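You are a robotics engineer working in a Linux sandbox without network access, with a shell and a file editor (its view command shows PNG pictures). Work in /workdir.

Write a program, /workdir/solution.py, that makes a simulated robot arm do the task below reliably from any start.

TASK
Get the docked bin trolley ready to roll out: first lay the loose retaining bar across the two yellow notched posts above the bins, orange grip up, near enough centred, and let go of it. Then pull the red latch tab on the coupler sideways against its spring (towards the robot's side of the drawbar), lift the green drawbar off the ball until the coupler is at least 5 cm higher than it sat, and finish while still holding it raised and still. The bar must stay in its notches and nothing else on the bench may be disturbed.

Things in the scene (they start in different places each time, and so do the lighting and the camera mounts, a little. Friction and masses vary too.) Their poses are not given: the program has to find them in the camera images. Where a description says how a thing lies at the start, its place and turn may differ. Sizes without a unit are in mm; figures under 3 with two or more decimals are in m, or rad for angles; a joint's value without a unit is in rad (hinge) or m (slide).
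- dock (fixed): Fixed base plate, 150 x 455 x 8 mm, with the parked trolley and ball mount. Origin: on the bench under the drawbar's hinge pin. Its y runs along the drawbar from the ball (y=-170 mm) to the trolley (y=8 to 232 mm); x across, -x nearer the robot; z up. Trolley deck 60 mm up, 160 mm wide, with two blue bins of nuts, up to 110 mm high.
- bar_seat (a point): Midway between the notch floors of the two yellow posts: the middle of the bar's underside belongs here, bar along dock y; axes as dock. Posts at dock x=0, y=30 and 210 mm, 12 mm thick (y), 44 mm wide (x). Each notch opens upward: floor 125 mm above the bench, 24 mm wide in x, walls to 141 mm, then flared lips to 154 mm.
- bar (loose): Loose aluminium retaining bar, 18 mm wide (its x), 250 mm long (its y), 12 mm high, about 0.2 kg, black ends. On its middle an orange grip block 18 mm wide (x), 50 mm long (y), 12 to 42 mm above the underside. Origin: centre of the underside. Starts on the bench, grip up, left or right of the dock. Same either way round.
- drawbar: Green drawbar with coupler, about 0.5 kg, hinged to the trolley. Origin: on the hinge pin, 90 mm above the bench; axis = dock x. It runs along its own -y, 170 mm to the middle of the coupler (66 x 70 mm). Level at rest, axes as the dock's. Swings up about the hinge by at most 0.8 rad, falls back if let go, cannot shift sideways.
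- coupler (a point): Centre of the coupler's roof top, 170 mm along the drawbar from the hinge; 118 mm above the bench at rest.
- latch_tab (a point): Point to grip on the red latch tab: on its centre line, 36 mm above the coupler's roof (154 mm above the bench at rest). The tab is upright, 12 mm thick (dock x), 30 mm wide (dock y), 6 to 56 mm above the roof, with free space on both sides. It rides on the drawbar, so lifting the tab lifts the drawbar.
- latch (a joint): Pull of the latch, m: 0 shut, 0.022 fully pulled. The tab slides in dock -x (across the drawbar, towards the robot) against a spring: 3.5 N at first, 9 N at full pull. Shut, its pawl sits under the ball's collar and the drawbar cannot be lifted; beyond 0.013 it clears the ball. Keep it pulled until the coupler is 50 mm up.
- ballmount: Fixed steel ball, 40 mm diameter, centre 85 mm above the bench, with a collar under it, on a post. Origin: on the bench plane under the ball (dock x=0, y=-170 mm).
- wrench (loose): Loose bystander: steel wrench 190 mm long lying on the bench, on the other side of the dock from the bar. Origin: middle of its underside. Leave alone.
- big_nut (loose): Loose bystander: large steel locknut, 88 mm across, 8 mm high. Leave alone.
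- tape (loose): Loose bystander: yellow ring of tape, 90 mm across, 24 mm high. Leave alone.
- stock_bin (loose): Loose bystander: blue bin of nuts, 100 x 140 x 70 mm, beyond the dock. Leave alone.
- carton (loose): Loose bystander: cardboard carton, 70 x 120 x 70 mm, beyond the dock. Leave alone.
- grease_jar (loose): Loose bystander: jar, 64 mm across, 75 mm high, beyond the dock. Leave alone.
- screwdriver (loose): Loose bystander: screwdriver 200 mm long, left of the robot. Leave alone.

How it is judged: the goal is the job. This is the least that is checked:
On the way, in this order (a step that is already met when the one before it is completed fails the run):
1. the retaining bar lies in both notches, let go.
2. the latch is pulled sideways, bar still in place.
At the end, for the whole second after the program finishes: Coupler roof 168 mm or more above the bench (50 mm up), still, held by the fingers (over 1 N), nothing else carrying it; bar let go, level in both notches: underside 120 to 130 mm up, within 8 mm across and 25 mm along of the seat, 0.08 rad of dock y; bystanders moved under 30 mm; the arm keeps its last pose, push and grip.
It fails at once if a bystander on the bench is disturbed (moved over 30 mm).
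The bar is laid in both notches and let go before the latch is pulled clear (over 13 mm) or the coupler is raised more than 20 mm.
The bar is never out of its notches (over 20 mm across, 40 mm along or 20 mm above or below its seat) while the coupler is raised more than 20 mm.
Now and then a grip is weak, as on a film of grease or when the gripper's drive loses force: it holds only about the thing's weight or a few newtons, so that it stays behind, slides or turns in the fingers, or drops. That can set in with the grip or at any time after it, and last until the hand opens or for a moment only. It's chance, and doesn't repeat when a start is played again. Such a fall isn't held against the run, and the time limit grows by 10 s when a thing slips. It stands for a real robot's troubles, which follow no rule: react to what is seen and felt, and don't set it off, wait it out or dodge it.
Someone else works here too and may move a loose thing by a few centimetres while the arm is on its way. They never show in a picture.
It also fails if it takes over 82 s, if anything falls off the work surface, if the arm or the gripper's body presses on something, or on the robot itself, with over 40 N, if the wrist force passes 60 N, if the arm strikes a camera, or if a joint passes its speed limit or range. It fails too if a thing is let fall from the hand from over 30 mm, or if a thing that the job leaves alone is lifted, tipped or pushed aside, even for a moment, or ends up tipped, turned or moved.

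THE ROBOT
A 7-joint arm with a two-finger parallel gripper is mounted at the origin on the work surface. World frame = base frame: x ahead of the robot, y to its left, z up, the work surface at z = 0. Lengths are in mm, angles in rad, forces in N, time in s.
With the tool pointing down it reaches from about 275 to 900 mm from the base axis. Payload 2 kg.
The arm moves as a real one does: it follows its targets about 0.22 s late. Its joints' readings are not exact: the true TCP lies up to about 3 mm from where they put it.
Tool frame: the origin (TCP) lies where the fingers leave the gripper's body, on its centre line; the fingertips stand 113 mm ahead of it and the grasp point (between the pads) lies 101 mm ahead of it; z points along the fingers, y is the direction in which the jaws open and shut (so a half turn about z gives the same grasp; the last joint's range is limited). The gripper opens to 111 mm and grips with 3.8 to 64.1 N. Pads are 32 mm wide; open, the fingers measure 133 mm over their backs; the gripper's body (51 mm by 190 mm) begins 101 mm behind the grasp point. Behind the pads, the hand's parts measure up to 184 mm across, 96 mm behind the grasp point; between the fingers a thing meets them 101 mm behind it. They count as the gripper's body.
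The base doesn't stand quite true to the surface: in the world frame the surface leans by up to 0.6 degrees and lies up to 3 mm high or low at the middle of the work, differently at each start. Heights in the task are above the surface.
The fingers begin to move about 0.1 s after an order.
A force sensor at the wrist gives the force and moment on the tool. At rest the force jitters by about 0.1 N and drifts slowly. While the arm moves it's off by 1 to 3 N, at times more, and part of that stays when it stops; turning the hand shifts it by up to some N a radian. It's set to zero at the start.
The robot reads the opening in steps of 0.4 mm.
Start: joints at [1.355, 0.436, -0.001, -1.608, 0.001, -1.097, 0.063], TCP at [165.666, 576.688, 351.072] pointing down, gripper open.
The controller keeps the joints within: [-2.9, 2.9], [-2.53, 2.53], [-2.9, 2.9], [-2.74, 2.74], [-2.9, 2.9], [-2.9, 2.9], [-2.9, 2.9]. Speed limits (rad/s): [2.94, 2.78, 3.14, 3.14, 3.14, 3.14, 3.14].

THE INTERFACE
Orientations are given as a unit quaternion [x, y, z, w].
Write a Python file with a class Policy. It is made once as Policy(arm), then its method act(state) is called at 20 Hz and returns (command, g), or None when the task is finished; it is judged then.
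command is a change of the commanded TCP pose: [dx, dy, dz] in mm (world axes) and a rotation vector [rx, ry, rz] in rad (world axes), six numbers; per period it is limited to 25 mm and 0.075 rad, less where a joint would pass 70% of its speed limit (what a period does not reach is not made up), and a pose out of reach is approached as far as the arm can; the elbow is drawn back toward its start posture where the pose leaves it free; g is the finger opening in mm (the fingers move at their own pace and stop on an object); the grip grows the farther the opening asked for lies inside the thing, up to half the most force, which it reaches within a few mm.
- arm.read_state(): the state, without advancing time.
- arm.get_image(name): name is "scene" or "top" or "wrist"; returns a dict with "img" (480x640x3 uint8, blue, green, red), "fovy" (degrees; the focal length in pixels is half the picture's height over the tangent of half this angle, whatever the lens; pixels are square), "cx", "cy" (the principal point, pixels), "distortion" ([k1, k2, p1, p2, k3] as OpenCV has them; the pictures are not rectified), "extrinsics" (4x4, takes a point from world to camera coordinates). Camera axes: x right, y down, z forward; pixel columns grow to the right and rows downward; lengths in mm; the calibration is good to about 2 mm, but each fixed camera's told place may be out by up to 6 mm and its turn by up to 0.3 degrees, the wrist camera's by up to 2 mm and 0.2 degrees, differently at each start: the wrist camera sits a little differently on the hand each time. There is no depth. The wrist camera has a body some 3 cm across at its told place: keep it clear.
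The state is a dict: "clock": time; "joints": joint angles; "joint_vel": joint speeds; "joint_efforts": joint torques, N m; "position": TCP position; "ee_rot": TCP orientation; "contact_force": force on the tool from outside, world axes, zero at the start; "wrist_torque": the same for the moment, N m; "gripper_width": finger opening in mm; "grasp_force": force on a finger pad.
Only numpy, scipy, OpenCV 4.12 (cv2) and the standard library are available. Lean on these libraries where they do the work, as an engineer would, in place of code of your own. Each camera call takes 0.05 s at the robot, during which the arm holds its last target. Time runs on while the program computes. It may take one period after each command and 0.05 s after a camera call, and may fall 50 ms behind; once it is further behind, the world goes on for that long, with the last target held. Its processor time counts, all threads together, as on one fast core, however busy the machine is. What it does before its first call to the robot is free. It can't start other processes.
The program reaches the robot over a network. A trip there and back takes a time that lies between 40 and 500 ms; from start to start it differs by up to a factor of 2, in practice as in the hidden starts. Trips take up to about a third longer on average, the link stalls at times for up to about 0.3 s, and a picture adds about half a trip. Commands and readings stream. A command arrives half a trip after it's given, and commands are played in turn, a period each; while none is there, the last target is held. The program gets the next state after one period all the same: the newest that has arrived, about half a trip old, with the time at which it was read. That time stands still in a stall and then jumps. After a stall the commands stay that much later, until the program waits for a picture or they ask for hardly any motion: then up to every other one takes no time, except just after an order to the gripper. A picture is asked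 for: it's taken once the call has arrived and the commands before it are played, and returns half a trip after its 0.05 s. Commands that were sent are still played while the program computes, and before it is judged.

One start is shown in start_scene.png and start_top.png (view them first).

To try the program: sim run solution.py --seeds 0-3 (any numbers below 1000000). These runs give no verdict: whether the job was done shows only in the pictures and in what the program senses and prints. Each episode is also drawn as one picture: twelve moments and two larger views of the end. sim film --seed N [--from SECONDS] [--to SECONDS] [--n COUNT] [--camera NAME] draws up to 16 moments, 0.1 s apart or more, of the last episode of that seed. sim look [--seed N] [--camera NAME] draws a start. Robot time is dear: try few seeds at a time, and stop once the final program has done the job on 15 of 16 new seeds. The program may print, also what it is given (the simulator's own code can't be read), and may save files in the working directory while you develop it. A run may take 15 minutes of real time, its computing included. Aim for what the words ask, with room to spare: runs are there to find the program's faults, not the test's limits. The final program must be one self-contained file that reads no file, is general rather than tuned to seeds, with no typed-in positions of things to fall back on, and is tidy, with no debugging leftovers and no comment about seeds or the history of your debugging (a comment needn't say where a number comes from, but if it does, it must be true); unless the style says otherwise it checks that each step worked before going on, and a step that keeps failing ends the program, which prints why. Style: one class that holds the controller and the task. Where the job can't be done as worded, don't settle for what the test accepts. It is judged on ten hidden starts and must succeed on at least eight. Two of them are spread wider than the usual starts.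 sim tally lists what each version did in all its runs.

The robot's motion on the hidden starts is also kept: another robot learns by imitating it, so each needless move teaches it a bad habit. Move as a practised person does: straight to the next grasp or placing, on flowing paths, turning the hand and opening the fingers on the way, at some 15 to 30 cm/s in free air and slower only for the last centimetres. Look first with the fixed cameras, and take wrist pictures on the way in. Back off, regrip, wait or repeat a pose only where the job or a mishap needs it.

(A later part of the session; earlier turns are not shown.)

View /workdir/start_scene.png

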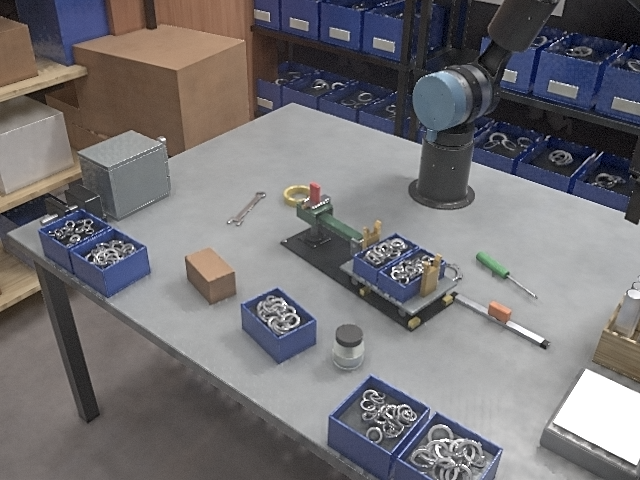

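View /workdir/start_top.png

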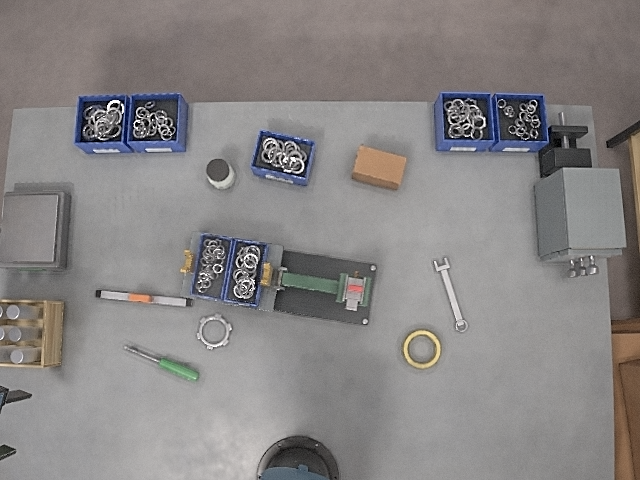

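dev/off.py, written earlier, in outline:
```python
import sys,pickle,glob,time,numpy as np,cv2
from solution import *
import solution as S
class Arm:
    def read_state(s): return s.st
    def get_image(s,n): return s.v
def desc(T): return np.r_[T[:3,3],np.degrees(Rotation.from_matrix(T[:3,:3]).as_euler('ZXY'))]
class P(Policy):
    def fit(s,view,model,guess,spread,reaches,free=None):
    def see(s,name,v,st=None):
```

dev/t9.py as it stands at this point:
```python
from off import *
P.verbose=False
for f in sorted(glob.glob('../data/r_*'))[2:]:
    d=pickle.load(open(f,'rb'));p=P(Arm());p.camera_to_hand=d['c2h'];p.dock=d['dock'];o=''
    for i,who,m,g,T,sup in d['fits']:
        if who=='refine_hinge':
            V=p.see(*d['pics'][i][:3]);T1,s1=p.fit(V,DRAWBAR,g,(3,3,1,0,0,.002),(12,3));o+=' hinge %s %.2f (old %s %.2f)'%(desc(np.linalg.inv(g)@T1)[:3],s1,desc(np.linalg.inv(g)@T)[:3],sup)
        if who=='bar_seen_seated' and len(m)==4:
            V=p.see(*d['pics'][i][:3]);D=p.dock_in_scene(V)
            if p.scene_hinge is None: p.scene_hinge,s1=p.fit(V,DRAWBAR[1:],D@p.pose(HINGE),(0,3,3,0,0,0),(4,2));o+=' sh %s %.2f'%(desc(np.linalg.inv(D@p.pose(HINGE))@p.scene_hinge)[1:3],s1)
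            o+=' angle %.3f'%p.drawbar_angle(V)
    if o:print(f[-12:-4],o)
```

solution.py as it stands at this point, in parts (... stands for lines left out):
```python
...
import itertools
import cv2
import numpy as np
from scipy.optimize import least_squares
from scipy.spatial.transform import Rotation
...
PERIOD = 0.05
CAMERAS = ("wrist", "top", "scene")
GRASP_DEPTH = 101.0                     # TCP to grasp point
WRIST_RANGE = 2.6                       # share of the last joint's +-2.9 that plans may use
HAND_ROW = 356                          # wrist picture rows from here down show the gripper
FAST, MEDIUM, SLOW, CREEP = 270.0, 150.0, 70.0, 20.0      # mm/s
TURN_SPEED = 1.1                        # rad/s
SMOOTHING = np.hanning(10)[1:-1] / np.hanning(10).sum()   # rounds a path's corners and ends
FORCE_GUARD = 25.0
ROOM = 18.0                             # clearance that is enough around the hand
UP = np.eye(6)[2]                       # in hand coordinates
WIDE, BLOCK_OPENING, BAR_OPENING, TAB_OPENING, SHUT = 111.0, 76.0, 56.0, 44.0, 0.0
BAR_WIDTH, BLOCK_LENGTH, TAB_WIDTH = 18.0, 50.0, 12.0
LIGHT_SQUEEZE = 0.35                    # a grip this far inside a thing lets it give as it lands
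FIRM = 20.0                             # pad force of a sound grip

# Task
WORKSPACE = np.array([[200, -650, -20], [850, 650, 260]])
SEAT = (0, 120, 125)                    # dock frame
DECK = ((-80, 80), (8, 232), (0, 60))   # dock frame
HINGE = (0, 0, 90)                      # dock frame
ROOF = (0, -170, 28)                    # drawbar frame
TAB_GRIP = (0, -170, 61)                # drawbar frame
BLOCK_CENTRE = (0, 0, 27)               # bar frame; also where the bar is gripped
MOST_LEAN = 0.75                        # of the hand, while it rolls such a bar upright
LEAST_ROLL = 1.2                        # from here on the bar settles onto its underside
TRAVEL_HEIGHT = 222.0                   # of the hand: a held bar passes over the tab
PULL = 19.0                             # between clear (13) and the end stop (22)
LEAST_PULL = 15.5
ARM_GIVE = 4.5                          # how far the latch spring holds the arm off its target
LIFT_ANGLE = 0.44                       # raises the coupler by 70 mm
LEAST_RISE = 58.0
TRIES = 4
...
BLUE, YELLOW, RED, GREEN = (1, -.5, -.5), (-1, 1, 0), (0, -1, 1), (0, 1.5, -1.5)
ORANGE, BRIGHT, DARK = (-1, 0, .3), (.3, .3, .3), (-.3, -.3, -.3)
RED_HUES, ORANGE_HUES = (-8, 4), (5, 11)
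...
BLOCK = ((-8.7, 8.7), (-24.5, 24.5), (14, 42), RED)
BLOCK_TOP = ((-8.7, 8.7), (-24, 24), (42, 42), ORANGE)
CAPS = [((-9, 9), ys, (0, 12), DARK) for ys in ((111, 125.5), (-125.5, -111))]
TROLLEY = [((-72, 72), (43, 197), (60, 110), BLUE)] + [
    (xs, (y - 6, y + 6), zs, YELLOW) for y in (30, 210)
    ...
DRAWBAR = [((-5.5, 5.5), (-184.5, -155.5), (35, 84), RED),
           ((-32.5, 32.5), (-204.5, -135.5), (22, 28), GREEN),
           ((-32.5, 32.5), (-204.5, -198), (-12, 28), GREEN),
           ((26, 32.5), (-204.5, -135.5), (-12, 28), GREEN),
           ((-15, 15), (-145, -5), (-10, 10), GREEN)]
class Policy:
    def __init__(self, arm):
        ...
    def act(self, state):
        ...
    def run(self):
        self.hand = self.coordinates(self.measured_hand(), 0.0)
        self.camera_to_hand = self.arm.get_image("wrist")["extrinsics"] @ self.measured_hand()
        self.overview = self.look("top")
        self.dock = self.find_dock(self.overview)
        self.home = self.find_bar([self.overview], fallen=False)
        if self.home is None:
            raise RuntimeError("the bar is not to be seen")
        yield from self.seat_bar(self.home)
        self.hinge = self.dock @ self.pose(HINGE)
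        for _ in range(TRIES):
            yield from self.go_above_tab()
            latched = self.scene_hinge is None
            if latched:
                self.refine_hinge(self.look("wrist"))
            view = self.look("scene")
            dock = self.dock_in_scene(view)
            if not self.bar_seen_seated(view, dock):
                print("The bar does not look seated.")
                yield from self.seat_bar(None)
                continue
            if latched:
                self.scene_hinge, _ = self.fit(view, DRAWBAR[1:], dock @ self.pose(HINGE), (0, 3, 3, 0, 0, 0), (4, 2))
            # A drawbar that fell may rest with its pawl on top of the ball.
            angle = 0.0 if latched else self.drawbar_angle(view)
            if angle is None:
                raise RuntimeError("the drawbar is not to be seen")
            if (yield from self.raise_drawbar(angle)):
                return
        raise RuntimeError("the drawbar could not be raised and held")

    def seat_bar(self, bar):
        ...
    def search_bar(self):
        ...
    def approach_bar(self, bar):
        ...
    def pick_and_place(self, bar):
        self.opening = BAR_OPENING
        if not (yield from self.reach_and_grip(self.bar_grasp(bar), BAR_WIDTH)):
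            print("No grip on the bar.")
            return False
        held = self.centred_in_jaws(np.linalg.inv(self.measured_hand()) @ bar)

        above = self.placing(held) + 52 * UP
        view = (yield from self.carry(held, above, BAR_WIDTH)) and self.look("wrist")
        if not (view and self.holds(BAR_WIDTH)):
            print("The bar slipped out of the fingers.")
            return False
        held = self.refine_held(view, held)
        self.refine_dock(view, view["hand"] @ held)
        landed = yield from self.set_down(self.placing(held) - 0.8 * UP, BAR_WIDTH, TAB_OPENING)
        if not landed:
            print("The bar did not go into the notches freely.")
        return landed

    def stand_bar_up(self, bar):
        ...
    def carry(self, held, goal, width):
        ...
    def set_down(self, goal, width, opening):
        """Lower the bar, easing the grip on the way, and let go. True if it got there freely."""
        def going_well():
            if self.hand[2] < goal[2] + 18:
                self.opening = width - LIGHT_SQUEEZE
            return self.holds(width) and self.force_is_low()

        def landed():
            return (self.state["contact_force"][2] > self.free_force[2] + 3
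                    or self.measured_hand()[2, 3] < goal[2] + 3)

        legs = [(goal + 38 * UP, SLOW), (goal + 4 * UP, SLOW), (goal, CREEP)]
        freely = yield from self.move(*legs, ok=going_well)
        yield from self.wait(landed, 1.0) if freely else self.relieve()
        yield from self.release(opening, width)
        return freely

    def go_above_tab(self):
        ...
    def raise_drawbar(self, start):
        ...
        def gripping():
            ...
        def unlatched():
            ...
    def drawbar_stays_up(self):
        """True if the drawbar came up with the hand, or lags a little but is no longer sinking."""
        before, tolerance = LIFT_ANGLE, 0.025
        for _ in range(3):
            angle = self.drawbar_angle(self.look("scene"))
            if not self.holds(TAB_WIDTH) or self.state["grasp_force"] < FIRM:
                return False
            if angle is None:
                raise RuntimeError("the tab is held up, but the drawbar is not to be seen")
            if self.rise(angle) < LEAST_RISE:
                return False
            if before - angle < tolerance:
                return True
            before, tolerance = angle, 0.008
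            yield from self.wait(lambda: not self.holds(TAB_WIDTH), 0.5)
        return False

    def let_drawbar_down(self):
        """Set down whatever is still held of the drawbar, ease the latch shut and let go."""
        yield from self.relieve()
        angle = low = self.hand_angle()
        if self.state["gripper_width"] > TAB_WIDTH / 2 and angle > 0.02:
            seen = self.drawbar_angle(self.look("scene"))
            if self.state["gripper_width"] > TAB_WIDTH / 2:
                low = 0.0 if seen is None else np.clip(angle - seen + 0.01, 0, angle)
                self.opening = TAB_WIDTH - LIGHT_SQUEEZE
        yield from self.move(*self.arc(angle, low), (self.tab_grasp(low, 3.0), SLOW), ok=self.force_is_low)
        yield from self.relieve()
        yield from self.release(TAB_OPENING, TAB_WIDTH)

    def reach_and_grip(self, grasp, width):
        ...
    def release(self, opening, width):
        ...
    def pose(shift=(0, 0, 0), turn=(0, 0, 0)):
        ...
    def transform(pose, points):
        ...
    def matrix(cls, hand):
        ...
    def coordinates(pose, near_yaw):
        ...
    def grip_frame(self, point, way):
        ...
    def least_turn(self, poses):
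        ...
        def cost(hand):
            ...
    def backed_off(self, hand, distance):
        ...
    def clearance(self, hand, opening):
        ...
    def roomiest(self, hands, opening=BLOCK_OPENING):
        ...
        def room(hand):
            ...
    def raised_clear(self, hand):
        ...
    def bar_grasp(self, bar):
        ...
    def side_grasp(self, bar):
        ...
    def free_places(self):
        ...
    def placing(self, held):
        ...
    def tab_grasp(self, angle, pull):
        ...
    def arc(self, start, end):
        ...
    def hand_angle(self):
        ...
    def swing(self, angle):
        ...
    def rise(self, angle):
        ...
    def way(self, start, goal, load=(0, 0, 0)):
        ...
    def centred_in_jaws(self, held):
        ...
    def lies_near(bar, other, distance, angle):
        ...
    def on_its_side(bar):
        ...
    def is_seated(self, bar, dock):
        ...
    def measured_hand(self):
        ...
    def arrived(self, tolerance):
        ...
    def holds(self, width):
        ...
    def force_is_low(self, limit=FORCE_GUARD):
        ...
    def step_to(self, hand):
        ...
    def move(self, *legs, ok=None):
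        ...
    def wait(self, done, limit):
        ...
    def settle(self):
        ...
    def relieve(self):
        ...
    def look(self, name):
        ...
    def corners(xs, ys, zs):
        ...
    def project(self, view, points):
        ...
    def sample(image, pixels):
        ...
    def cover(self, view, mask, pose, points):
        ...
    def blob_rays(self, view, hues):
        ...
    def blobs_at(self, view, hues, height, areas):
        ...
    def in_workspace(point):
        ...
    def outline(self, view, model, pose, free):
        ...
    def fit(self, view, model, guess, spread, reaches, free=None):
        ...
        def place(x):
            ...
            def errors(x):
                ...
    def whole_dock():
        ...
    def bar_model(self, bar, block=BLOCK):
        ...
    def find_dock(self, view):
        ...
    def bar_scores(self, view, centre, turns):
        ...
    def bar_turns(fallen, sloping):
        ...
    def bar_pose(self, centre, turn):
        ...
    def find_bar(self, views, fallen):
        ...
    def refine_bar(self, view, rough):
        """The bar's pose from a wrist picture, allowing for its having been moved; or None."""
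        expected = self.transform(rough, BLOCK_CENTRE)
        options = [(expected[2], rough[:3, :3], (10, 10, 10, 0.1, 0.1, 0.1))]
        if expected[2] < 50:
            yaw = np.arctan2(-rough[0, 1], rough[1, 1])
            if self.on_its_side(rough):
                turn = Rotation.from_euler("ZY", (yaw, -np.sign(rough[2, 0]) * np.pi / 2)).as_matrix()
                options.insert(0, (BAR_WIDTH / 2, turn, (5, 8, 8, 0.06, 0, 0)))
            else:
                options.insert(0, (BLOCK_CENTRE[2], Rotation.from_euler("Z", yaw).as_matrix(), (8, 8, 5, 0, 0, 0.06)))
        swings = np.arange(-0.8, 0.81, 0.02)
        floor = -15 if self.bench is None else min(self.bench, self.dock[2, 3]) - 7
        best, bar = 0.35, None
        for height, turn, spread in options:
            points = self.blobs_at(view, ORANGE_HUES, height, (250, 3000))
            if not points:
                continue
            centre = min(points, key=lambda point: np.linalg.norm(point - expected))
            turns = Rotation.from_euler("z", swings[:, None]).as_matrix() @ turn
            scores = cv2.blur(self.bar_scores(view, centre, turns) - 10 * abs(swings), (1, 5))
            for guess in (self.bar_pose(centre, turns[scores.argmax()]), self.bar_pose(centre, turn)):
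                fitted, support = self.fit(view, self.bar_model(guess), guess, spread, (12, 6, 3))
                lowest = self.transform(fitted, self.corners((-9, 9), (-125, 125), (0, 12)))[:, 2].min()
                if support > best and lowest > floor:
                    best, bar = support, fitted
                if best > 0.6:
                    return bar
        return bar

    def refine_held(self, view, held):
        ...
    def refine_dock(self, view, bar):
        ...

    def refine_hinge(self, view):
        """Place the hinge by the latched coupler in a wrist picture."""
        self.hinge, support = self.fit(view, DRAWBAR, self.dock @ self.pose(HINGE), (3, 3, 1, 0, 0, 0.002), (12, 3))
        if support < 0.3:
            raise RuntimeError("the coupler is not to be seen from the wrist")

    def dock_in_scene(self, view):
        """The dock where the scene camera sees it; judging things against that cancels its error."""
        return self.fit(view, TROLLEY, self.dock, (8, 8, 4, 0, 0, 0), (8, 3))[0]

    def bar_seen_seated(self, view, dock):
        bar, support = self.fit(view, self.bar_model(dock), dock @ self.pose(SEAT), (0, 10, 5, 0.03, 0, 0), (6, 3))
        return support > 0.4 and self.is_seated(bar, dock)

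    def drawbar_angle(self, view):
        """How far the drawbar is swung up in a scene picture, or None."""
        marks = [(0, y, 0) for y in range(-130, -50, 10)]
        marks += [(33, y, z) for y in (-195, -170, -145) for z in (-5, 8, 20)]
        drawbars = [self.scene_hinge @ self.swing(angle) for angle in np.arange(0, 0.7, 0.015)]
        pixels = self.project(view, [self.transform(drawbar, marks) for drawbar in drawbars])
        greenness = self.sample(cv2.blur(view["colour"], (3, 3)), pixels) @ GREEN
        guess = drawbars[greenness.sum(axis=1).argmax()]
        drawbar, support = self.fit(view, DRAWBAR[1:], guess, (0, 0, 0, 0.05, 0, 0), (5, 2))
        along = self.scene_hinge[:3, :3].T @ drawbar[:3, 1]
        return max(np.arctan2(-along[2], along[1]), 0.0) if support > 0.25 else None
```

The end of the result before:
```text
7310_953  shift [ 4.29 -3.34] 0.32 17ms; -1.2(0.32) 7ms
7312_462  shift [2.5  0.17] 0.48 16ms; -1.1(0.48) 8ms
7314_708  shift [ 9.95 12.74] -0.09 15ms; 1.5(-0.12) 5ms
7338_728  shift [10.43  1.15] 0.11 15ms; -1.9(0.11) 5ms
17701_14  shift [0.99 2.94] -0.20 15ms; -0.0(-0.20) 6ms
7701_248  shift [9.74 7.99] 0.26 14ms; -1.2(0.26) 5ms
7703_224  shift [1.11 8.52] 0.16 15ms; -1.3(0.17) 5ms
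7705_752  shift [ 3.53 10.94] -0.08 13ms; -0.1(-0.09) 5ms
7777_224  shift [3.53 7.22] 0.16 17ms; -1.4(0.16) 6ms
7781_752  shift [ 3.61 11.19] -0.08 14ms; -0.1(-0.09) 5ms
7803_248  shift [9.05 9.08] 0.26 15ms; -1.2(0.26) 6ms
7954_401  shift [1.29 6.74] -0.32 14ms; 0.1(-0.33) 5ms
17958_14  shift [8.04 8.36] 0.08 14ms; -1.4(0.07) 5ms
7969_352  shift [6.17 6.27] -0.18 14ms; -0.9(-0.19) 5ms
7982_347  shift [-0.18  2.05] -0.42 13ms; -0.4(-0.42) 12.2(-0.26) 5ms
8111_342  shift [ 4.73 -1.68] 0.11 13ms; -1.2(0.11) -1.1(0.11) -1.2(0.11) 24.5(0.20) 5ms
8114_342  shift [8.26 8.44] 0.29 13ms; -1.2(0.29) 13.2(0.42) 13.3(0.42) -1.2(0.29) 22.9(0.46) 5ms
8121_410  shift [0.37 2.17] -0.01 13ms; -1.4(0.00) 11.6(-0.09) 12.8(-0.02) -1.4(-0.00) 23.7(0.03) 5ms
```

```bash
cd /workdir; python3 - <<'E'
exec(open('dev/ed.py').read())
i=s.index("    def drawbar_angle")
s=s[:i]+'''    def match_green(self, view, values, drawbars):
        """Of some drawbar poses, each standing for a value, the value that best covers the green."""
        boxes = [self.corners(*box[:3]) for box in DRAWBAR if box[3] == GREEN]
        pixels = self.project(view, [self.transform(drawbar, boxes) for drawbar in drawbars])
        (left, top), (right, bottom) = np.maximum([pixels.min((0, 1, 2)), pixels.max((0, 1, 2))], 0).astype(int)
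        blue, green, red = cv2.split(view["colour"][top:bottom + 2, left:right + 2])
        greenness = np.clip(10 * (green - np.maximum(blue, red)) / (green + 20), 0, 1)
        scores = []
        for outline in np.int32((pixels - (left, top)) * 16):
            silhouette = np.zeros(greenness.shape, np.uint8)
            for box in outline:
                cv2.fillConvexPoly(silhouette, cv2.convexHull(box), 1, shift=4)
            scores.append(cv2.mean(greenness, silhouette)[0])
        if np.ptp(scores) < 0.06:
            raise RuntimeError("the drawbar is not to be seen")
        weights = np.maximum(np.subtract(scores, max(scores) - 0.15 * np.ptp(scores)), 0)
        return np.average(values, axis=0, weights=weights)

    def mark_rest(self, view):
        """Note where the scene camera sees the latched drawbar, to measure its swing from."""
        shifts = self.corners((0,), np.arange(-20, 21, 2.5), np.arange(-20, 21, 2.5))
        shift = self.match_green(view, shifts, [self.hinge @ self.pose(shift) for shift in shifts])
        self.scene_hinge = self.hinge @ self.pose(shift)
        self.scene_hinge = self.scene_hinge @ self.swing(self.drawbar_angle(view))

    def drawbar_angle(self, view):
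        angles = np.arange(-0.2, 0.7, 0.0125)
        return self.match_green(view, angles, [self.scene_hinge @ self.swing(angle) for angle in angles])
'''
between("            view = self.look(\"scene\")\n","        raise RuntimeError(\"the drawbar could",'''            view = self.look("scene")
            if not self.bar_seen_seated(view):
                print("The bar does not look seated.")
                yield from self.seat_bar(None)
                continue
            if latched:
                self.mark_rest(view)
            # A drawbar that fell may rest with its pawl on top of the ball.
            angle = self.drawbar_angle(view)
            if (yield from self.raise_drawbar(angle if angle > 0.04 else 0.0)):
                return
''')
between("    def dock_in_scene","    def match_green",'''    def bar_seen_seated(self, view):
        """Compare the bar with the trolley in one fixed picture, so that the camera's error cancels."""
        dock, _ = self.fit(view, TROLLEY, self.dock, (0, 8, 8, 0, 0, 0), (8, 4, 2))
        bar, support = self.fit(view, self.bar_model(dock), dock @ self.pose(SEAT), (0, 10, 5, 0.03, 0, 0), (6, 3))
        return support > 0.4 and self.is_seated(bar, dock)

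''')
between("        before, tolerance = LIFT","    def let_drawbar_down",'''        before, tolerance = LIFT_ANGLE, 0.035
        for _ in range(3):
            angle = self.drawbar_angle(self.look("scene"))
            if not self.holds(TAB_WIDTH) or self.state["grasp_force"] < FIRM or self.rise(angle) < LEAST_RISE:
                return False
            if before - angle < tolerance:
                return True
            before, tolerance = angle, 0.008
            yield from self.wait(lambda: not self.holds(TAB_WIDTH), 0.5)
        return False

''')
rep("low = 0.0 if seen is None else np.clip(angle - seen + 0.01, 0, angle)","low = np.clip(angle - seen + 0.02, 0, angle)")
rep("LIGHT_SQUEEZE = 0.35 ","LIGHT_SQUEEZE = 0.3  ")
between("        def going_well","        yield from self.release(opening, width)\n        return freely",'''        def touching():
            return self.state["contact_force"][2] > self.free_force[2] + 5

        def descending():
            if self.hand[2] < goal[2] + 18:
                self.opening = width - LIGHT_SQUEEZE
            return self.holds(width) and not touching()

        if (yield from self.move((goal + 38 * UP, SLOW), (goal + 4 * UP, SLOW), (goal, CREEP), ok=descending)):
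            yield from self.wait(lambda: touching() or self.measured_hand()[2, 3] < goal[2] + 3, 1.0)
        arrived = self.holds(width) and self.measured_hand()[2, 3] < goal[2] + 18
''')
rep("        return freely","        return arrived")
rep("True if it got there freely.","True if it got there.")
rep("did not go into the notches freely.","did not go into the notches.")
rep('''        swings = np.arange(-0.8, 0.81, 0.02)
        floor''','''        seat = self.dock @ self.pose(SEAT)
        if np.linalg.norm(expected[:2] - seat[:2, 3]) < 80:
            options.insert(0, (seat[2, 3] + BLOCK_CENTRE[2], seat[:3, :3], (8, 8, 4, 0, 0, 0.03)))
        swings = np.arange(-0.8, 0.81, 0.02)
        floor''')
save()
E
sed -i "s/        return (yield from super().drawbar_stays_up())/&\n    def drawbar_angle(s,v):\n        a=super().drawbar_angle(v);print('   angle %.1f'%np.degrees(a));return a/" dev/wrap.txt
cd dev; cat > t9.py <<'E'
from off import *
P.verbose=False
for f in sorted(glob.glob('../data/r_*'))[2:]:
    d=pickle.load(open(f,'rb'));p=P(Arm());p.camera_to_hand=d['c2h'];p.dock=d['dock'];p.hinge=p.dock@p.pose(HINGE);o=''
    for j,(n,v,st,k) in enumerate(d['pics']):
        if n!='scene' or not any(x[0]==j for x in d['fits']):continue
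        V=p.see(n,v,st)
        if p.scene_hinge is None:
            p.mark_rest(V)
            dock,s0=p.fit(V,TROLLEY,p.dock,(0,8,8,0,0,0),(8,4,2));g=dock@p.pose(SEAT);b,s1=p.fit(V,p.bar_model(g),g,(0,10,5,.03,0,0),(6,3))
            o+='%s %.2f bar %s %.2f %s'%(desc(np.linalg.inv(p.dock)@dock)[1:3],s0,desc(np.linalg.inv(g)@b)[[1,2,4]],s1,p.bar_seen_seated(V))
        o+=' %.1f'%np.degrees(p.drawbar_angle(V))
    if o:print(f[-12:-4],o)
E
python3 t9.py; cat ../solution.py
```

```text
7310_953 [ 1.86 -4.02] 0.67 bar [ 0.28 -0.79  0.7 ] 0.77 True 0.0
7312_462 [0.15 2.7 ] 0.54 bar [-0.88 -2.9   0.49] 0.63 True 0.0
7314_708 [ 7.55 16.64] 0.56 bar [-0.26 -0.84  0.8 ] 0.63 True -0.0
7338_728 [15.1   3.97] 0.56 bar [-1.98 -2.3   1.09] 0.68 True 0.0
17701_14 [-2.98 -1.29] 0.49 bar [-0.09  1.61  0.38] 0.83 True -0.1
7701_248 [ 6.2  10.66] 0.50 bar [ 0.12 -4.27  1.37] 0.59 True -0.0
7703_224 [-3.91  7.94] 0.63 bar [ 0.81 -0.48  0.81] 0.66 True -0.0
7705_752 [ 3.37 12.05] 0.50 bar [-0.55  0.64  0.27] 0.83 True -0.0
7777_224 [-0.61  5.91] 0.62 bar [-1.82  0.31  0.82] 0.68 True 0.0
7781_752 [ 2.9  12.63] 0.49 bar [0.3  0.69 0.3 ] 0.85 True -0.0
7803_248 [ 4.9  11.81] 0.49 bar [ 1.51 -4.18  0.7 ] 0.66 True -0.0
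7954_401 [-0.88  9.51] 0.54 bar [ 1.37  0.73 -0.17] 0.87 True -0.0
17958_14 [7.37 7.22] 0.56 bar [ 0.45 -2.6   0.32] 0.69 True -0.0
7969_352 [7.9  4.13] 0.59 bar [-0.84  0.42  0.41] 0.71 True -0.0
7982_347 [-2.09 -2.14] 0.48 bar [-2.01  2.22 -0.22] 0.83 True 0.0 14.4
8111_342 [-5.62  0.83] 0.36 bar [ 9.12 -2.09  0.21] 0.93 True 0.0 0.0 -0.0 25.7
8114_342 [3.8  6.08] 0.55 bar [ 3.29 -0.36  0.78] 0.60 True 0.0 14.1 14.2 0.0 23.8
8121_410 [0.79 0.46] 0.46 bar [15.01 -3.91  1.21] 0.60 True -0.1 14.8 15.8 -0.0 26.6
"""Lay the retaining bar in its notches, then unlatch the coupler and hold the drawbar up.

The fixed cameras find the dock and the bar; wrist pictures on the way in refine each by
fitting the edges of a box model. Poses are 4x4 matrices, in mm and rad. The "hand" frame
is the tool frame moved to the grasp point.
"""
import itertools

import cv2
import numpy as np
from scipy.optimize import least_squares
from scipy.spatial.transform import Rotation

# Robot
PERIOD = 0.05
CAMERAS = ("wrist", "top", "scene")
GRASP_DEPTH = 101.0                     # TCP to grasp point
WRIST_RANGE = 2.6                       # share of the last joint's +-2.9 that plans may use
HAND_ROW = 356                          # wrist picture rows from here down show the gripper
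FAST, MEDIUM, SLOW, CREEP = 270.0, 150.0, 70.0, 20.0      # mm/s
TURN_SPEED = 1.1                        # rad/s
SMOOTHING = np.hanning(10)[1:-1] / np.hanning(10).sum()   # rounds a path's corners and ends
FORCE_GUARD = 25.0
ROOM = 18.0                             # clearance that is enough around the hand
UP = np.eye(6)[2]                       # in hand coordinates
WIDE, BLOCK_OPENING, BAR_OPENING, TAB_OPENING, SHUT = 111.0, 76.0, 56.0, 44.0, 0.0
BAR_WIDTH, BLOCK_LENGTH, TAB_WIDTH = 18.0, 50.0, 12.0
LIGHT_SQUEEZE = 0.3                     # a grip this far inside a thing lets it give as it lands
FIRM = 20.0                             # pad force of a sound grip

# Task
WORKSPACE = np.array([[200, -650, -20], [850, 650, 260]])
SEAT = (0, 120, 125)                    # dock frame
DECK = ((-80, 80), (8, 232), (0, 60))   # dock frame
HINGE = (0, 0, 90)                      # dock frame
ROOF = (0, -170, 28)                    # drawbar frame
TAB_GRIP = (0, -170, 61)                # drawbar frame
BLOCK_CENTRE = (0, 0, 27)               # bar frame; also where the bar is gripped
MOST_LEAN = 0.75                        # of the hand, while it rolls such a bar upright
LEAST_ROLL = 1.2                        # from here on the bar settles onto its underside
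TRAVEL_HEIGHT = 222.0                   # of the hand: a held bar passes over the tab
PULL = 19.0                             # between clear (13) and the end stop (22)
LEAST_PULL = 15.5
ARM_GIVE = 4.5                          # how far the latch spring holds the arm off its target
LIFT_ANGLE = 0.44                       # raises the coupler by 70 mm
LEAST_RISE = 58.0
TRIES = 4

# Colours: weights on (blue, green, red) that are high on a part and low around it
BLUE, YELLOW, RED, GREEN = (1, -.5, -.5), (-1, 1, 0), (0, -1, 1), (0, 1.5, -1.5)
ORANGE, BRIGHT, DARK = (-1, 0, .3), (.3, .3, .3), (-.3, -.3, -.3)
RED_HUES, ORANGE_HUES = (-8, 4), (5, 11)

# Models: boxes as (x range, y range, z range, colour)
BLOCK = ((-8.7, 8.7), (-24.5, 24.5), (14, 42), RED)
BLOCK_TOP = ((-8.7, 8.7), (-24, 24), (42, 42), ORANGE)
CAPS = [((-9, 9), ys, (0, 12), DARK) for ys in ((111, 125.5), (-125.5, -111))]
TROLLEY = [((-72, 72), (43, 197), (60, 110), BLUE)] + [
    (xs, (y - 6, y + 6), zs, YELLOW) for y in (30, 210)
    for xs, zs in (((-22, 22), (60, 125)), ((-25, -17), (148, 153)), ((17, 25), (148, 153)))]
DRAWBAR = [((-5.5, 5.5), (-184.5, -155.5), (35, 84), RED),
           ((-32.5, 32.5), (-204.5, -135.5), (22, 28), GREEN),
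           ((-32.5, 32.5), (-204.5, -198), (-12, 28), GREEN),
           ((26, 32.5), (-204.5, -135.5), (-12, 28), GREEN),
           ((-15, 15), (-145, -5), (-10, 10), GREEN)]


class Policy:
    def __init__(self, arm):
        self.arm = arm
        self.state = None
        self.opening = WIDE
        self.hand = None        # commanded hand pose as x, y, z, yaw, roll, pitch
        self.camera_to_hand = None
        self.overview = None    # the top picture at the start
        self.home = None        # where the bar lay at the start
        self.bench = None       # the bench's height there
        self.dock = None
        self.hinge = None       # the drawbar's frame at rest
        self.scene_hinge = None  # the same where the scene camera sees it
        self.free_force = None  # force reading just before the last grip
        self.script = self.run()

    def act(self, state):
        self.state = state
        try:
            return next(self.script), self.opening
        except StopIteration:
            return None
        except RuntimeError as reason:
            print("Giving up:", reason)
            return None

    # ---------------------------------------------------------------- task

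    def run(self):
        self.hand = self.coordinates(self.measured_hand(), 0.0)
        self.camera_to_hand = self.arm.get_image("wrist")["extrinsics"] @ self.measured_hand()
        self.overview = self.look("top")
        self.dock = self.find_dock(self.overview)
        self.home = self.find_bar([self.overview], fallen=False)
        if self.home is None:
            raise RuntimeError("the bar is not to be seen")
        yield from self.seat_bar(self.home)
        self.hinge = self.dock @ self.pose(HINGE)
        for _ in range(TRIES):
            yield from self.go_above_tab()
            latched = self.scene_hinge is None
            if latched:
                self.refine_hinge(self.look("wrist"))
            view = self.look("scene")
            if not self.bar_seen_seated(view):
                print("The bar does not look seated.")
                yield from self.seat_bar(None)
                continue
            if latched:
                self.mark_rest(view)
            # A drawbar that fell may rest with its pawl on top of the ball.
            angle = self.drawbar_angle(view)
            if (yield from self.raise_drawbar(angle if angle > 0.04 else 0.0)):
                return
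        raise RuntimeError("the drawbar could not be raised and held")

    def seat_bar(self, bar):
        """Bring the bar into its notches; bar is its rough pose, or None if that is unknown."""
        for _ in range(2 * TRIES):
            if bar is None:
                bar = yield from self.search_bar()
            bar = yield from self.approach_bar(bar)
            if bar is None:
                print("The bar is not where it was expected.")
            elif self.is_seated(bar, self.dock):
                return
            elif self.on_its_side(bar):
                print("The bar lies on its side.")
                bar = yield from self.stand_bar_up(bar)
            elif (yield from self.pick_and_place(bar)):
                return
            else:
                bar = None
        raise RuntimeError("the bar could not be laid in its notches")

    def search_bar(self):
        """Find a bar that was lost; if the arm hides it, look again from further off."""
        above = self.hand.copy()
        above[2] = max(above[2], 120)
        yield from self.move((self.raised_clear(above), MEDIUM))
        self.opening = WIDE
        yield from self.settle()
        bar = self.find_bar([self.look(name) for name in CAMERAS], fallen=True)
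        if bar is None:
            above[2] = TRAVEL_HEIGHT + 80
            aside = np.r_[above[:3] - (0, np.copysign(350, above[1]), 0), above[3] / 2, 0, 0]
            yield from self.move((above, FAST), (aside, FAST))
            bar = self.find_bar([self.look(name) for name in CAMERAS], fallen=True)
        if bar is None:
            raise RuntimeError("the bar is not to be seen")
        return bar

    def approach_bar(self, bar):
        """Go above the bar and return its pose as the wrist camera sees it, or None."""
        for _ in range(3):
            above = (self.side_grasp(bar) if self.on_its_side(bar) else self.bar_grasp(bar)) + 85 * UP
            above[4:] = 0
            self.opening = WIDE
            yield from self.move(*self.way(self.hand, self.raised_clear(above)))
            view = self.look("wrist")
            seen = self.refine_bar(view, bar)
            if seen is None:
                return None
            if self.bench is None:
                self.bench = seen[2, 3]
            if self.lies_near(seen, self.dock @ self.pose(SEAT), 40, 0.15):
                self.refine_dock(view, seen)
            if self.lies_near(seen, bar, 55, 0.5):
                return seen
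            bar = seen
        return None

    def pick_and_place(self, bar):
        self.opening = BAR_OPENING
        if not (yield from self.reach_and_grip(self.bar_grasp(bar), BAR_WIDTH)):
            print("No grip on the bar.")
            return False
        held = self.centred_in_jaws(np.linalg.inv(self.measured_hand()) @ bar)

        above = self.placing(held) + 52 * UP
        view = (yield from self.carry(held, above, BAR_WIDTH)) and self.look("wrist")
        if not (view and self.holds(BAR_WIDTH)):
            print("The bar slipped out of the fingers.")
            return False
        held = self.refine_held(view, held)
        self.refine_dock(view, view["hand"] @ held)
        landed = yield from self.set_down(self.placing(held) - 0.8 * UP, BAR_WIDTH, TAB_OPENING)
        if not landed:
            print("The bar did not go into the notches.")
        return landed

    def stand_bar_up(self, bar):
        """Pinch the block by its ends and roll the bar upright over a free place.

        Where there is no room to lean the hand, the bar is only moved to that place.
        Returns where the bar should now lie, or None.
        """
        grasp = self.side_grasp(bar)
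        self.opening = BLOCK_OPENING
        if not (yield from self.reach_and_grip(grasp, BLOCK_LENGTH)):
            print("No grip on the bar.")
            return None
        held = np.linalg.inv(self.measured_hand()) @ bar
        lean = np.arcsin(np.clip(-held[2, 2], -1, 1))
        roll = min(lean + MOST_LEAN, np.pi / 2)
        if roll < LEAST_ROLL:
            roll = 0.0
        tip = np.sign(bar[2, 0]) * (roll - np.pi / 2)
        tipped = self.pose(turn=(0, tip, 0))
        tipped[2, 3] = 5 - self.transform(tipped, self.corners((-9, 9), (0,), (0, 42)))[:, 2].min()
        places = [place @ self.pose(turn=(0, 0, turn)) @ tipped
                  for place in self.free_places() for turn in (0, np.pi)]
        goal = self.roomiest([self.least_turn([place @ np.linalg.inv(held)]) for place in places])
        if not ((yield from self.carry(held, goal + 50 * UP, BLOCK_LENGTH))
                and (yield from self.set_down(goal, BLOCK_LENGTH, BLOCK_OPENING))):
            print("The bar slipped out of the fingers.")
            return None
        yield from self.move((self.backed_off(goal, 45), MEDIUM))
        return self.matrix(goal) @ held @ self.pose(turn=(0, -tip if roll else 0, 0))

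    def carry(self, held, goal, width):
        """Lift the bar and take it to a goal. False if it is lost on the way."""
        lifted = self.hand + 70 * UP
        legs = [(lifted, MEDIUM)] + self.way(lifted, goal, load=125 * held[:3, 1])
        return (yield from self.move(*legs, ok=lambda: self.holds(width)))

    def set_down(self, goal, width, opening):
        """Lower the bar, easing the grip on the way, and let go. True if it got there."""
        def touching():
            return self.state["contact_force"][2] > self.free_force[2] + 5

        def descending():
            if self.hand[2] < goal[2] + 18:
                self.opening = width - LIGHT_SQUEEZE
            return self.holds(width) and not touching()

        if (yield from self.move((goal + 38 * UP, SLOW), (goal + 4 * UP, SLOW), (goal, CREEP), ok=descending)):
            yield from self.wait(lambda: touching() or self.measured_hand()[2, 3] < goal[2] + 3, 1.0)
        arrived = self.holds(width) and self.measured_hand()[2, 3] < goal[2] + 18
        yield from self.release(opening, width)
        return arrived

    def go_above_tab(self):
        above = self.tab_grasp(0.0, 0.0) + 62 * UP
        clear = self.hand.copy()
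        clear[2] = max(clear[2], above[2] - 15)
        self.opening = TAB_OPENING
        yield from self.move((clear, MEDIUM), (above, FAST))

    def raise_drawbar(self, start):
        """Grip the tab, pull it and swing the drawbar up. True if it is then held up, still."""
        # Gripping a little to the pulling side keeps the tab off its shut stop.
        if not (yield from self.reach_and_grip(self.tab_grasp(start, 1.0), TAB_WIDTH)):
            print("No grip on the tab.")
            return False

        def gripping():
            return self.holds(TAB_WIDTH) and self.force_is_low(FORCE_GUARD + 10)

        def unlatched():
            pull = -(np.linalg.inv(self.hinge) @ self.measured_hand())[0, 3]
            spring = (self.state["contact_force"] - self.free_force) @ self.hinge[:3, 0]
            return pull > LEAST_PULL and spring > 3

        yield from self.move((self.tab_grasp(start, PULL + ARM_GIVE), SLOW))
        if not ((yield from self.wait(unlatched, 1.5)) and gripping()):
            print("The latch did not come with the fingers.")
            yield from self.let_drawbar_down()
            return False

        if (yield from self.move(*self.arc(start, LIFT_ANGLE), ok=gripping)):
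            yield from self.wait(lambda: abs(self.measured_hand()[2, 3] - self.hand[2]) < 3, 1.0)
            if (yield from self.drawbar_stays_up()):
                return True
        print("The tab slipped in the fingers.")
        yield from self.let_drawbar_down()
        return False

    def drawbar_stays_up(self):
        """True if the drawbar came up with the hand, or lags a little but is no longer sinking."""
        before, tolerance = LIFT_ANGLE, 0.035
        for _ in range(3):
            angle = self.drawbar_angle(self.look("scene"))
            if not self.holds(TAB_WIDTH) or self.state["grasp_force"] < FIRM or self.rise(angle) < LEAST_RISE:
                return False
            if before - angle < tolerance:
< truncated lines 312-652 >
...tlines of a model's boxes: model points, image normals, colours."""
        points, normals, colours = [], [], []
        boxes = [self.corners(*box[:3]) for box in model]
        pixels = self.project(view, self.transform(pose, boxes))
        hulls = [cv2.convexHull(p.astype(np.float32), returnPoints=False).ravel() for p in pixels]
        for index, (box, hull) in enumerate(zip(boxes, hulls)):
            # An edge is lost inside an earlier box of the model, or one of the same colour.
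            mask = free.copy()
            for other, part in enumerate(model):
                if other != index and (part[3] == model[index][3] or other < index and part[3] != BLUE):
                    cv2.fillConvexPoly(mask, pixels[other][hulls[other]].round().astype(np.int32), 0)
            for a, b in zip(hull, np.roll(hull, -1)):
                edge = pixels[index][b] - pixels[index][a]
                length = np.linalg.norm(edge)
                if length < 4:
                    continue
                count = int(np.clip(length / 4, 2, 24))
                shares = 0.12 + 0.76 * (np.arange(count)[:, None] + 0.5) / count
                normal = np.array([edge[1], -edge[0]]) / length
                on_edge = box[a] + shares * (box[b] - box[a])
                near = self.project(view, self.transform(pose, on_edge))[:, None] + np.outer((-2, 2), normal)
                seen = (self.sample(free, near).min(axis=1) > 0) & (self.sample(mask, near)[:, 1] > 0)
                points.extend(on_edge[seen])
                normals.extend([normal] * seen.sum())
                colours.extend([model[index][3]] * seen.sum())
        return np.array(points), np.array(normals), np.array(colours)

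    def fit(self, view, model, guess, spread, reaches, free=None):
        """Fit a model's outline to the colour edges of a picture.

        spread is how far the guess may be out, as shifts and turns in its own frame (0: not at all);
        reaches are the search distances of the rounds, in pixels.
        Returns the pose and the share of the outline that the picture bears out.
        """
        free = view["free"] if free is None else free
        spread = np.array(spread, float)
        loose = spread > 0

        def place(x):
            change = np.zeros(6)
            change[loose] = x * spread[loose]
            return guess @ self.pose(change[:3], change[3:])

        x, support = np.zeros(loose.sum()), 0.0
        for reach in reaches:
            points, normals, colours = self.outline(view, model, place(x), free)
            if len(points) < 10:
                return guess, 0.0
            pixels = self.project(view, self.transform(place(x), points))
            offsets = np.arange(-reach - 2, reach + 2.1, 0.5)
            lines = pixels[:, None] + normals[:, None] * offsets[:, None]
            profiles = np.einsum("nkc,nc->nk", self.sample(view["colour"], lines), colours)
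            drops = cv2.blur(profiles[:, :-4] - profiles[:, 4:], (3, 1))
            usable = cv2.erode(self.sample(free, lines), np.ones((1, 9), np.uint8))[:, 2:-2]
            offsets = offsets[2:-2]
            drops *= usable
            best = np.argmax(drops * (1 - 0.3 * (offsets / reach) ** 2), axis=1)
            peak = drops[np.arange(len(best)), best]
            weights = np.clip(drops - 0.6 * peak[:, None], 0, None) * (abs(offsets - offsets[best, None]) <= 2)
            found = peak > 9
            if found.sum() < 8:
                return guess, 0.0
            shifts = (weights[found] @ offsets) / weights[found].sum(axis=1)
            points, normals = points[found], normals[found]
            targets = np.sum(pixels[found] * normals, axis=1) + shifts

            def errors(x):
                return np.sum(self.project(view, self.transform(place(x), points)) * normals, axis=1) - targets

            # Far-off edges count for little, and neighbouring points share much of their error.
            scale, weight = max(reach / 6, 0.7), 2 * np.sqrt(10 / len(points))
            x = least_squares(lambda x: np.r_[weight * scale * np.arcsinh(errors(x) / scale), x], x,
                              ftol=3e-3, max_nfev=8).x
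            support = np.sum(abs(errors(x)) < 1.5) / len(found)
        return place(x), support

    # ---------------------------------------------------------------- finding things

    @staticmethod
    def whole_dock():
        return TROLLEY + [(xs, ys, np.add(zs, HINGE[2]), colour) for xs, ys, zs, colour in DRAWBAR]

    def bar_model(self, bar, block=BLOCK):
        """Of the aluminium only the upper face is used: its flanks mirror what lies around."""
        if self.on_its_side(bar):
            face = (np.copysign(9, bar[2, 0]),) * 2, (-111, 111), (0.2, 11.8)
        else:
            face = (-8.8, 8.8), (-111, 111), (12, 12)
        return [block, face + (BRIGHT,)] + CAPS

    def find_dock(self, view):
        """Swing the dock's colour pattern about each red patch, then fit the best match."""
        marks = [((0, y, 100), GREEN) for y in (-120, -90, -60, -30)]
        marks += [((0, y, 125), YELLOW) for y in (30, 210)]
        marks += [((x, y, 108), BLUE) for x in (-70, 70) for y in (70, 120, 170)]
        points, colours = (np.array(column, float) for column in zip(*marks))
        blurred = cv2.blur(view["colour"], (5, 5))
        from_tab = self.pose((0, 170, -165))
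        docks = [self.pose(tab, (0, 0, yaw)) @ from_tab
                 for tab in self.blobs_at(view, RED_HUES, 165, (100, 1500))
                 for yaw in np.arange(-np.pi / 2, np.pi / 2, 0.02)]
        if docks:
            pixels = self.project(view, [self.transform(dock, points) for dock in docks])
            scores = np.einsum("nkc,kc->n", self.sample(blurred, pixels), colours)
            dock, support = self.fit(view, self.whole_dock(), docks[np.argmax(scores)],
                                     (8, 8, 0, 0, 0, 0.03), (5, 3))
            if support > 0.4:
                return dock
        raise RuntimeError("the dock is not to be seen")

    def bar_scores(self, view, centre, turns):
        """How well each turn of the bar about its grip block shows bright arms with black ends."""
        marks = np.outer([-1, 1], [117, 100, 80, 60, 40])[..., None] * (0, 1, 0) + (0, 0, 7)
        pixels = self.project(view, (marks.reshape(-1, 3) - BLOCK_CENTRE) @ turns.transpose(0, 2, 1) + centre)
        grey = self.sample(view["colour"], pixels).min(axis=2).reshape(-1, 2, 5)
        seen = self.sample(view["free"], pixels).reshape(-1, 2, 5) > 0
        arms = np.where(seen, grey, 255)[..., 1:].min(axis=2)
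        contrast = np.where(seen[..., :2].all(axis=2), arms - grey[..., 0], 0)
        return contrast.sum(axis=1)

    @staticmethod
    def bar_turns(fallen, sloping):
        pitches = np.arange(-0.72, 0.73, 0.12) if sloping else [0]
        rolls = (0, np.pi / 2, -np.pi / 2) if fallen else [0]
        angles = list(itertools.product(np.arange(0, np.pi, 0.04), pitches, rolls))
        return Rotation.from_euler("ZXY", angles).as_matrix()

    def bar_pose(self, centre, turn):
        bar = self.pose(centre - turn @ BLOCK_CENTRE)
        bar[:3, :3] = turn
        return bar

    def find_bar(self, views, fallen):
        """Rough pose of the bar from orange patches: on the bench, or where two rays meet."""
        candidates = [[(view, point)] for view in views
                      for point in self.blobs_at(view, ORANGE_HUES, BLOCK_CENTRE[2], (300, 3000))]
        if fallen:
            rays = [[(view, direction, size) for direction, size in self.blob_rays(view, ORANGE_HUES)]
                    for view in views]
            for first, second in itertools.combinations(rays, 2):
                for pair in itertools.product(first, second):
                    eyes = np.array([view["camera"][:3, 3] for view, _, _ in pair])
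                    directions = np.array([direction for _, direction, _ in pair])
                    distances = np.linalg.lstsq(directions.T * (1, -1), eyes[1] - eyes[0])[0]
                    points = eyes + distances[:, None] * directions
                    areas = distances ** 2 * [size for _, _, size in pair]
                    if (np.linalg.norm(points[0] - points[1]) < 25 and self.in_workspace(points[0])
                            and np.all((areas > 200) & (areas < 3000))):
                        candidates.append([(ray[0], point) for ray, point in zip(pair, points)])
        best, bar = 40, None
        for sightings in candidates:
            turns = self.bar_turns(fallen, sloping=len(sightings) > 1)
            scores = sum(self.bar_scores(view, point, turns) for view, point in sightings)
            if scores.max() > best:
                best, bar = scores.max(), self.bar_pose(sightings[0][1], turns[scores.argmax()])
        return bar

    def refine_bar(self, view, rough):
        """The bar's pose from a wrist picture, allowing for its having been moved; or None."""
        expected = self.transform(rough, BLOCK_CENTRE)
        options = [(expected[2], rough[:3, :3], (10, 10, 10, 0.1, 0.1, 0.1))]
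        if expected[2] < 50:
            yaw = np.arctan2(-rough[0, 1], rough[1, 1])
            if self.on_its_side(rough):
                turn = Rotation.from_euler("ZY", (yaw, -np.sign(rough[2, 0]) * np.pi / 2)).as_matrix()
                options.insert(0, (BAR_WIDTH / 2, turn, (5, 8, 8, 0.06, 0, 0)))
            else:
                options.insert(0, (BLOCK_CENTRE[2], Rotation.from_euler("Z", yaw).as_matrix(), (8, 8, 5, 0, 0, 0.06)))
        seat = self.dock @ self.pose(SEAT)
        if np.linalg.norm(expected[:2] - seat[:2, 3]) < 80:
            options.insert(0, (seat[2, 3] + BLOCK_CENTRE[2], seat[:3, :3], (8, 8, 4, 0, 0, 0.03)))
        swings = np.arange(-0.8, 0.81, 0.02)
        floor = -15 if self.bench is None else min(self.bench, self.dock[2, 3]) - 7
        best, bar = 0.35, None
        for height, turn, spread in options:
            points = self.blobs_at(view, ORANGE_HUES, height, (250, 3000))
            if not points:
                continue
            centre = min(points, key=lambda point: np.linalg.norm(point - expected))
            turns = Rotation.from_euler("z", swings[:, None]).as_matrix() @ turn
            scores = cv2.blur(self.bar_scores(view, centre, turns) - 10 * abs(swings), (1, 5))
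            for guess in (self.bar_pose(centre, turns[scores.argmax()]), self.bar_pose(centre, turn)):
                fitted, support = self.fit(view, self.bar_model(guess), guess, spread, (12, 6, 3))
                lowest = self.transform(fitted, self.corners((-9, 9), (-125, 125), (0, 12)))[:, 2].min()
                if support > best and lowest > floor:
                    best, bar = support, fitted
                if best > 0.6:
                    return bar
        return bar

    def refine_held(self, view, held):
        """The bar's pose in the hand as the wrist camera sees it, which cancels that camera's error.

        One picture shows a slide or tilt only roughly, so just large ones are believed;
        the eased grip takes up the small ones as the bar lands.
        """
        expected = view["hand"] @ held
        model = self.bar_model(expected, BLOCK_TOP)
        bar, support = self.fit(view, model, expected, (2, 3, 0, 0, 0, 0), (8, 3))
        guesses = [expected @ self.pose(BLOCK_CENTRE, (tilt, 0, 0)) @ self.pose(np.negative(BLOCK_CENTRE))
                   for tilt in ((0,) if support > 0.55 else (0, -0.25, 0.25))]
        shifted, its_support = max((self.fit(view, model, guess, (2, 10, 8, 0.1, 0, 0), (20, 8, 3))
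                                    for guess in guesses), key=lambda fit: fit[1])
        if its_support > max(support, 0.55) and not self.lies_near(shifted, expected, 11, 0.11):
            print("The bar has shifted in the fingers.")
            bar, support = shifted, its_support
        return np.linalg.inv(view["hand"]) @ bar if support > 0.35 else held

    def refine_dock(self, view, bar):
        free = view["free"].copy()
        self.cover(view, free, bar, self.corners((-11, 11), (-127, 127), (0, 12)))
        self.cover(view, free, bar, self.corners((-11, 11), (-27, 27), (12, 42)))
        dock, support = self.fit(view, self.whole_dock(), self.dock, (8, 8, 5, 0, 0, 0.02), (24, 8, 3), free)
        if support < 0.4:
            raise RuntimeError("the posts are not to be seen from the wrist")
        self.dock = dock

    def refine_hinge(self, view):
        """Place the hinge by the latched coupler in a wrist picture."""
        self.hinge, support = self.fit(view, DRAWBAR, self.dock @ self.pose(HINGE), (3, 3, 1, 0, 0, 0.002), (12, 3))
        if support < 0.3:
            raise RuntimeError("the coupler is not to be seen from the wrist")

    def bar_seen_seated(self, view):
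        """Compare the bar with the trolley in one fixed picture, so that the camera's error cancels."""
        dock, _ = self.fit(view, TROLLEY, self.dock, (0, 8, 8, 0, 0, 0), (8, 4, 2))
        bar, support = self.fit(view, self.bar_model(dock), dock @ self.pose(SEAT), (0, 10, 5, 0.03, 0, 0), (6, 3))
        return support > 0.4 and self.is_seated(bar, dock)

    def match_green(self, view, values, drawbars):
        """Of some drawbar poses, each standing for a value, the value that best covers the green."""
        boxes = [self.corners(*box[:3]) for box in DRAWBAR if box[3] == GREEN]
        pixels = self.project(view, [self.transform(drawbar, boxes) for drawbar in drawbars])
        (left, top), (right, bottom) = np.maximum([pixels.min((0, 1, 2)), pixels.max((0, 1, 2))], 0).astype(int)
        blue, green, red = cv2.split(view["colour"][top:bottom + 2, left:right + 2])
        greenness = np.clip(10 * (green - np.maximum(blue, red)) / (green + 20), 0, 1)
        scores = []
        for outline in np.int32((pixels - (left, top)) * 16):
            silhouette = np.zeros(greenness.shape, np.uint8)
            for box in outline:
                cv2.fillConvexPoly(silhouette, cv2.convexHull(box), 1, shift=4)
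            scores.append(cv2.mean(greenness, silhouette)[0])
        if np.ptp(scores) < 0.06:
            raise RuntimeError("the drawbar is not to be seen")
        weights = np.maximum(np.subtract(scores, max(scores) - 0.15 * np.ptp(scores)), 0)
        return np.average(values, axis=0, weights=weights)

    def mark_rest(self, view):
        """Note where the scene camera sees the latched drawbar, to measure its swing from."""
        shifts = self.corners((0,), np.arange(-20, 21, 2.5), np.arange(-20, 21, 2.5))
        shift = self.match_green(view, shifts, [self.hinge @ self.pose(shift) for shift in shifts])
        self.scene_hinge = self.hinge @ self.pose(shift)
        self.scene_hinge = self.scene_hinge @ self.swing(self.drawbar_angle(view))

    def drawbar_angle(self, view):
        angles = np.arange(-0.2, 0.7, 0.0125)
        return self.match_green(view, angles, [self.scene_hinge @ self.swing(angle) for angle in angles])
```

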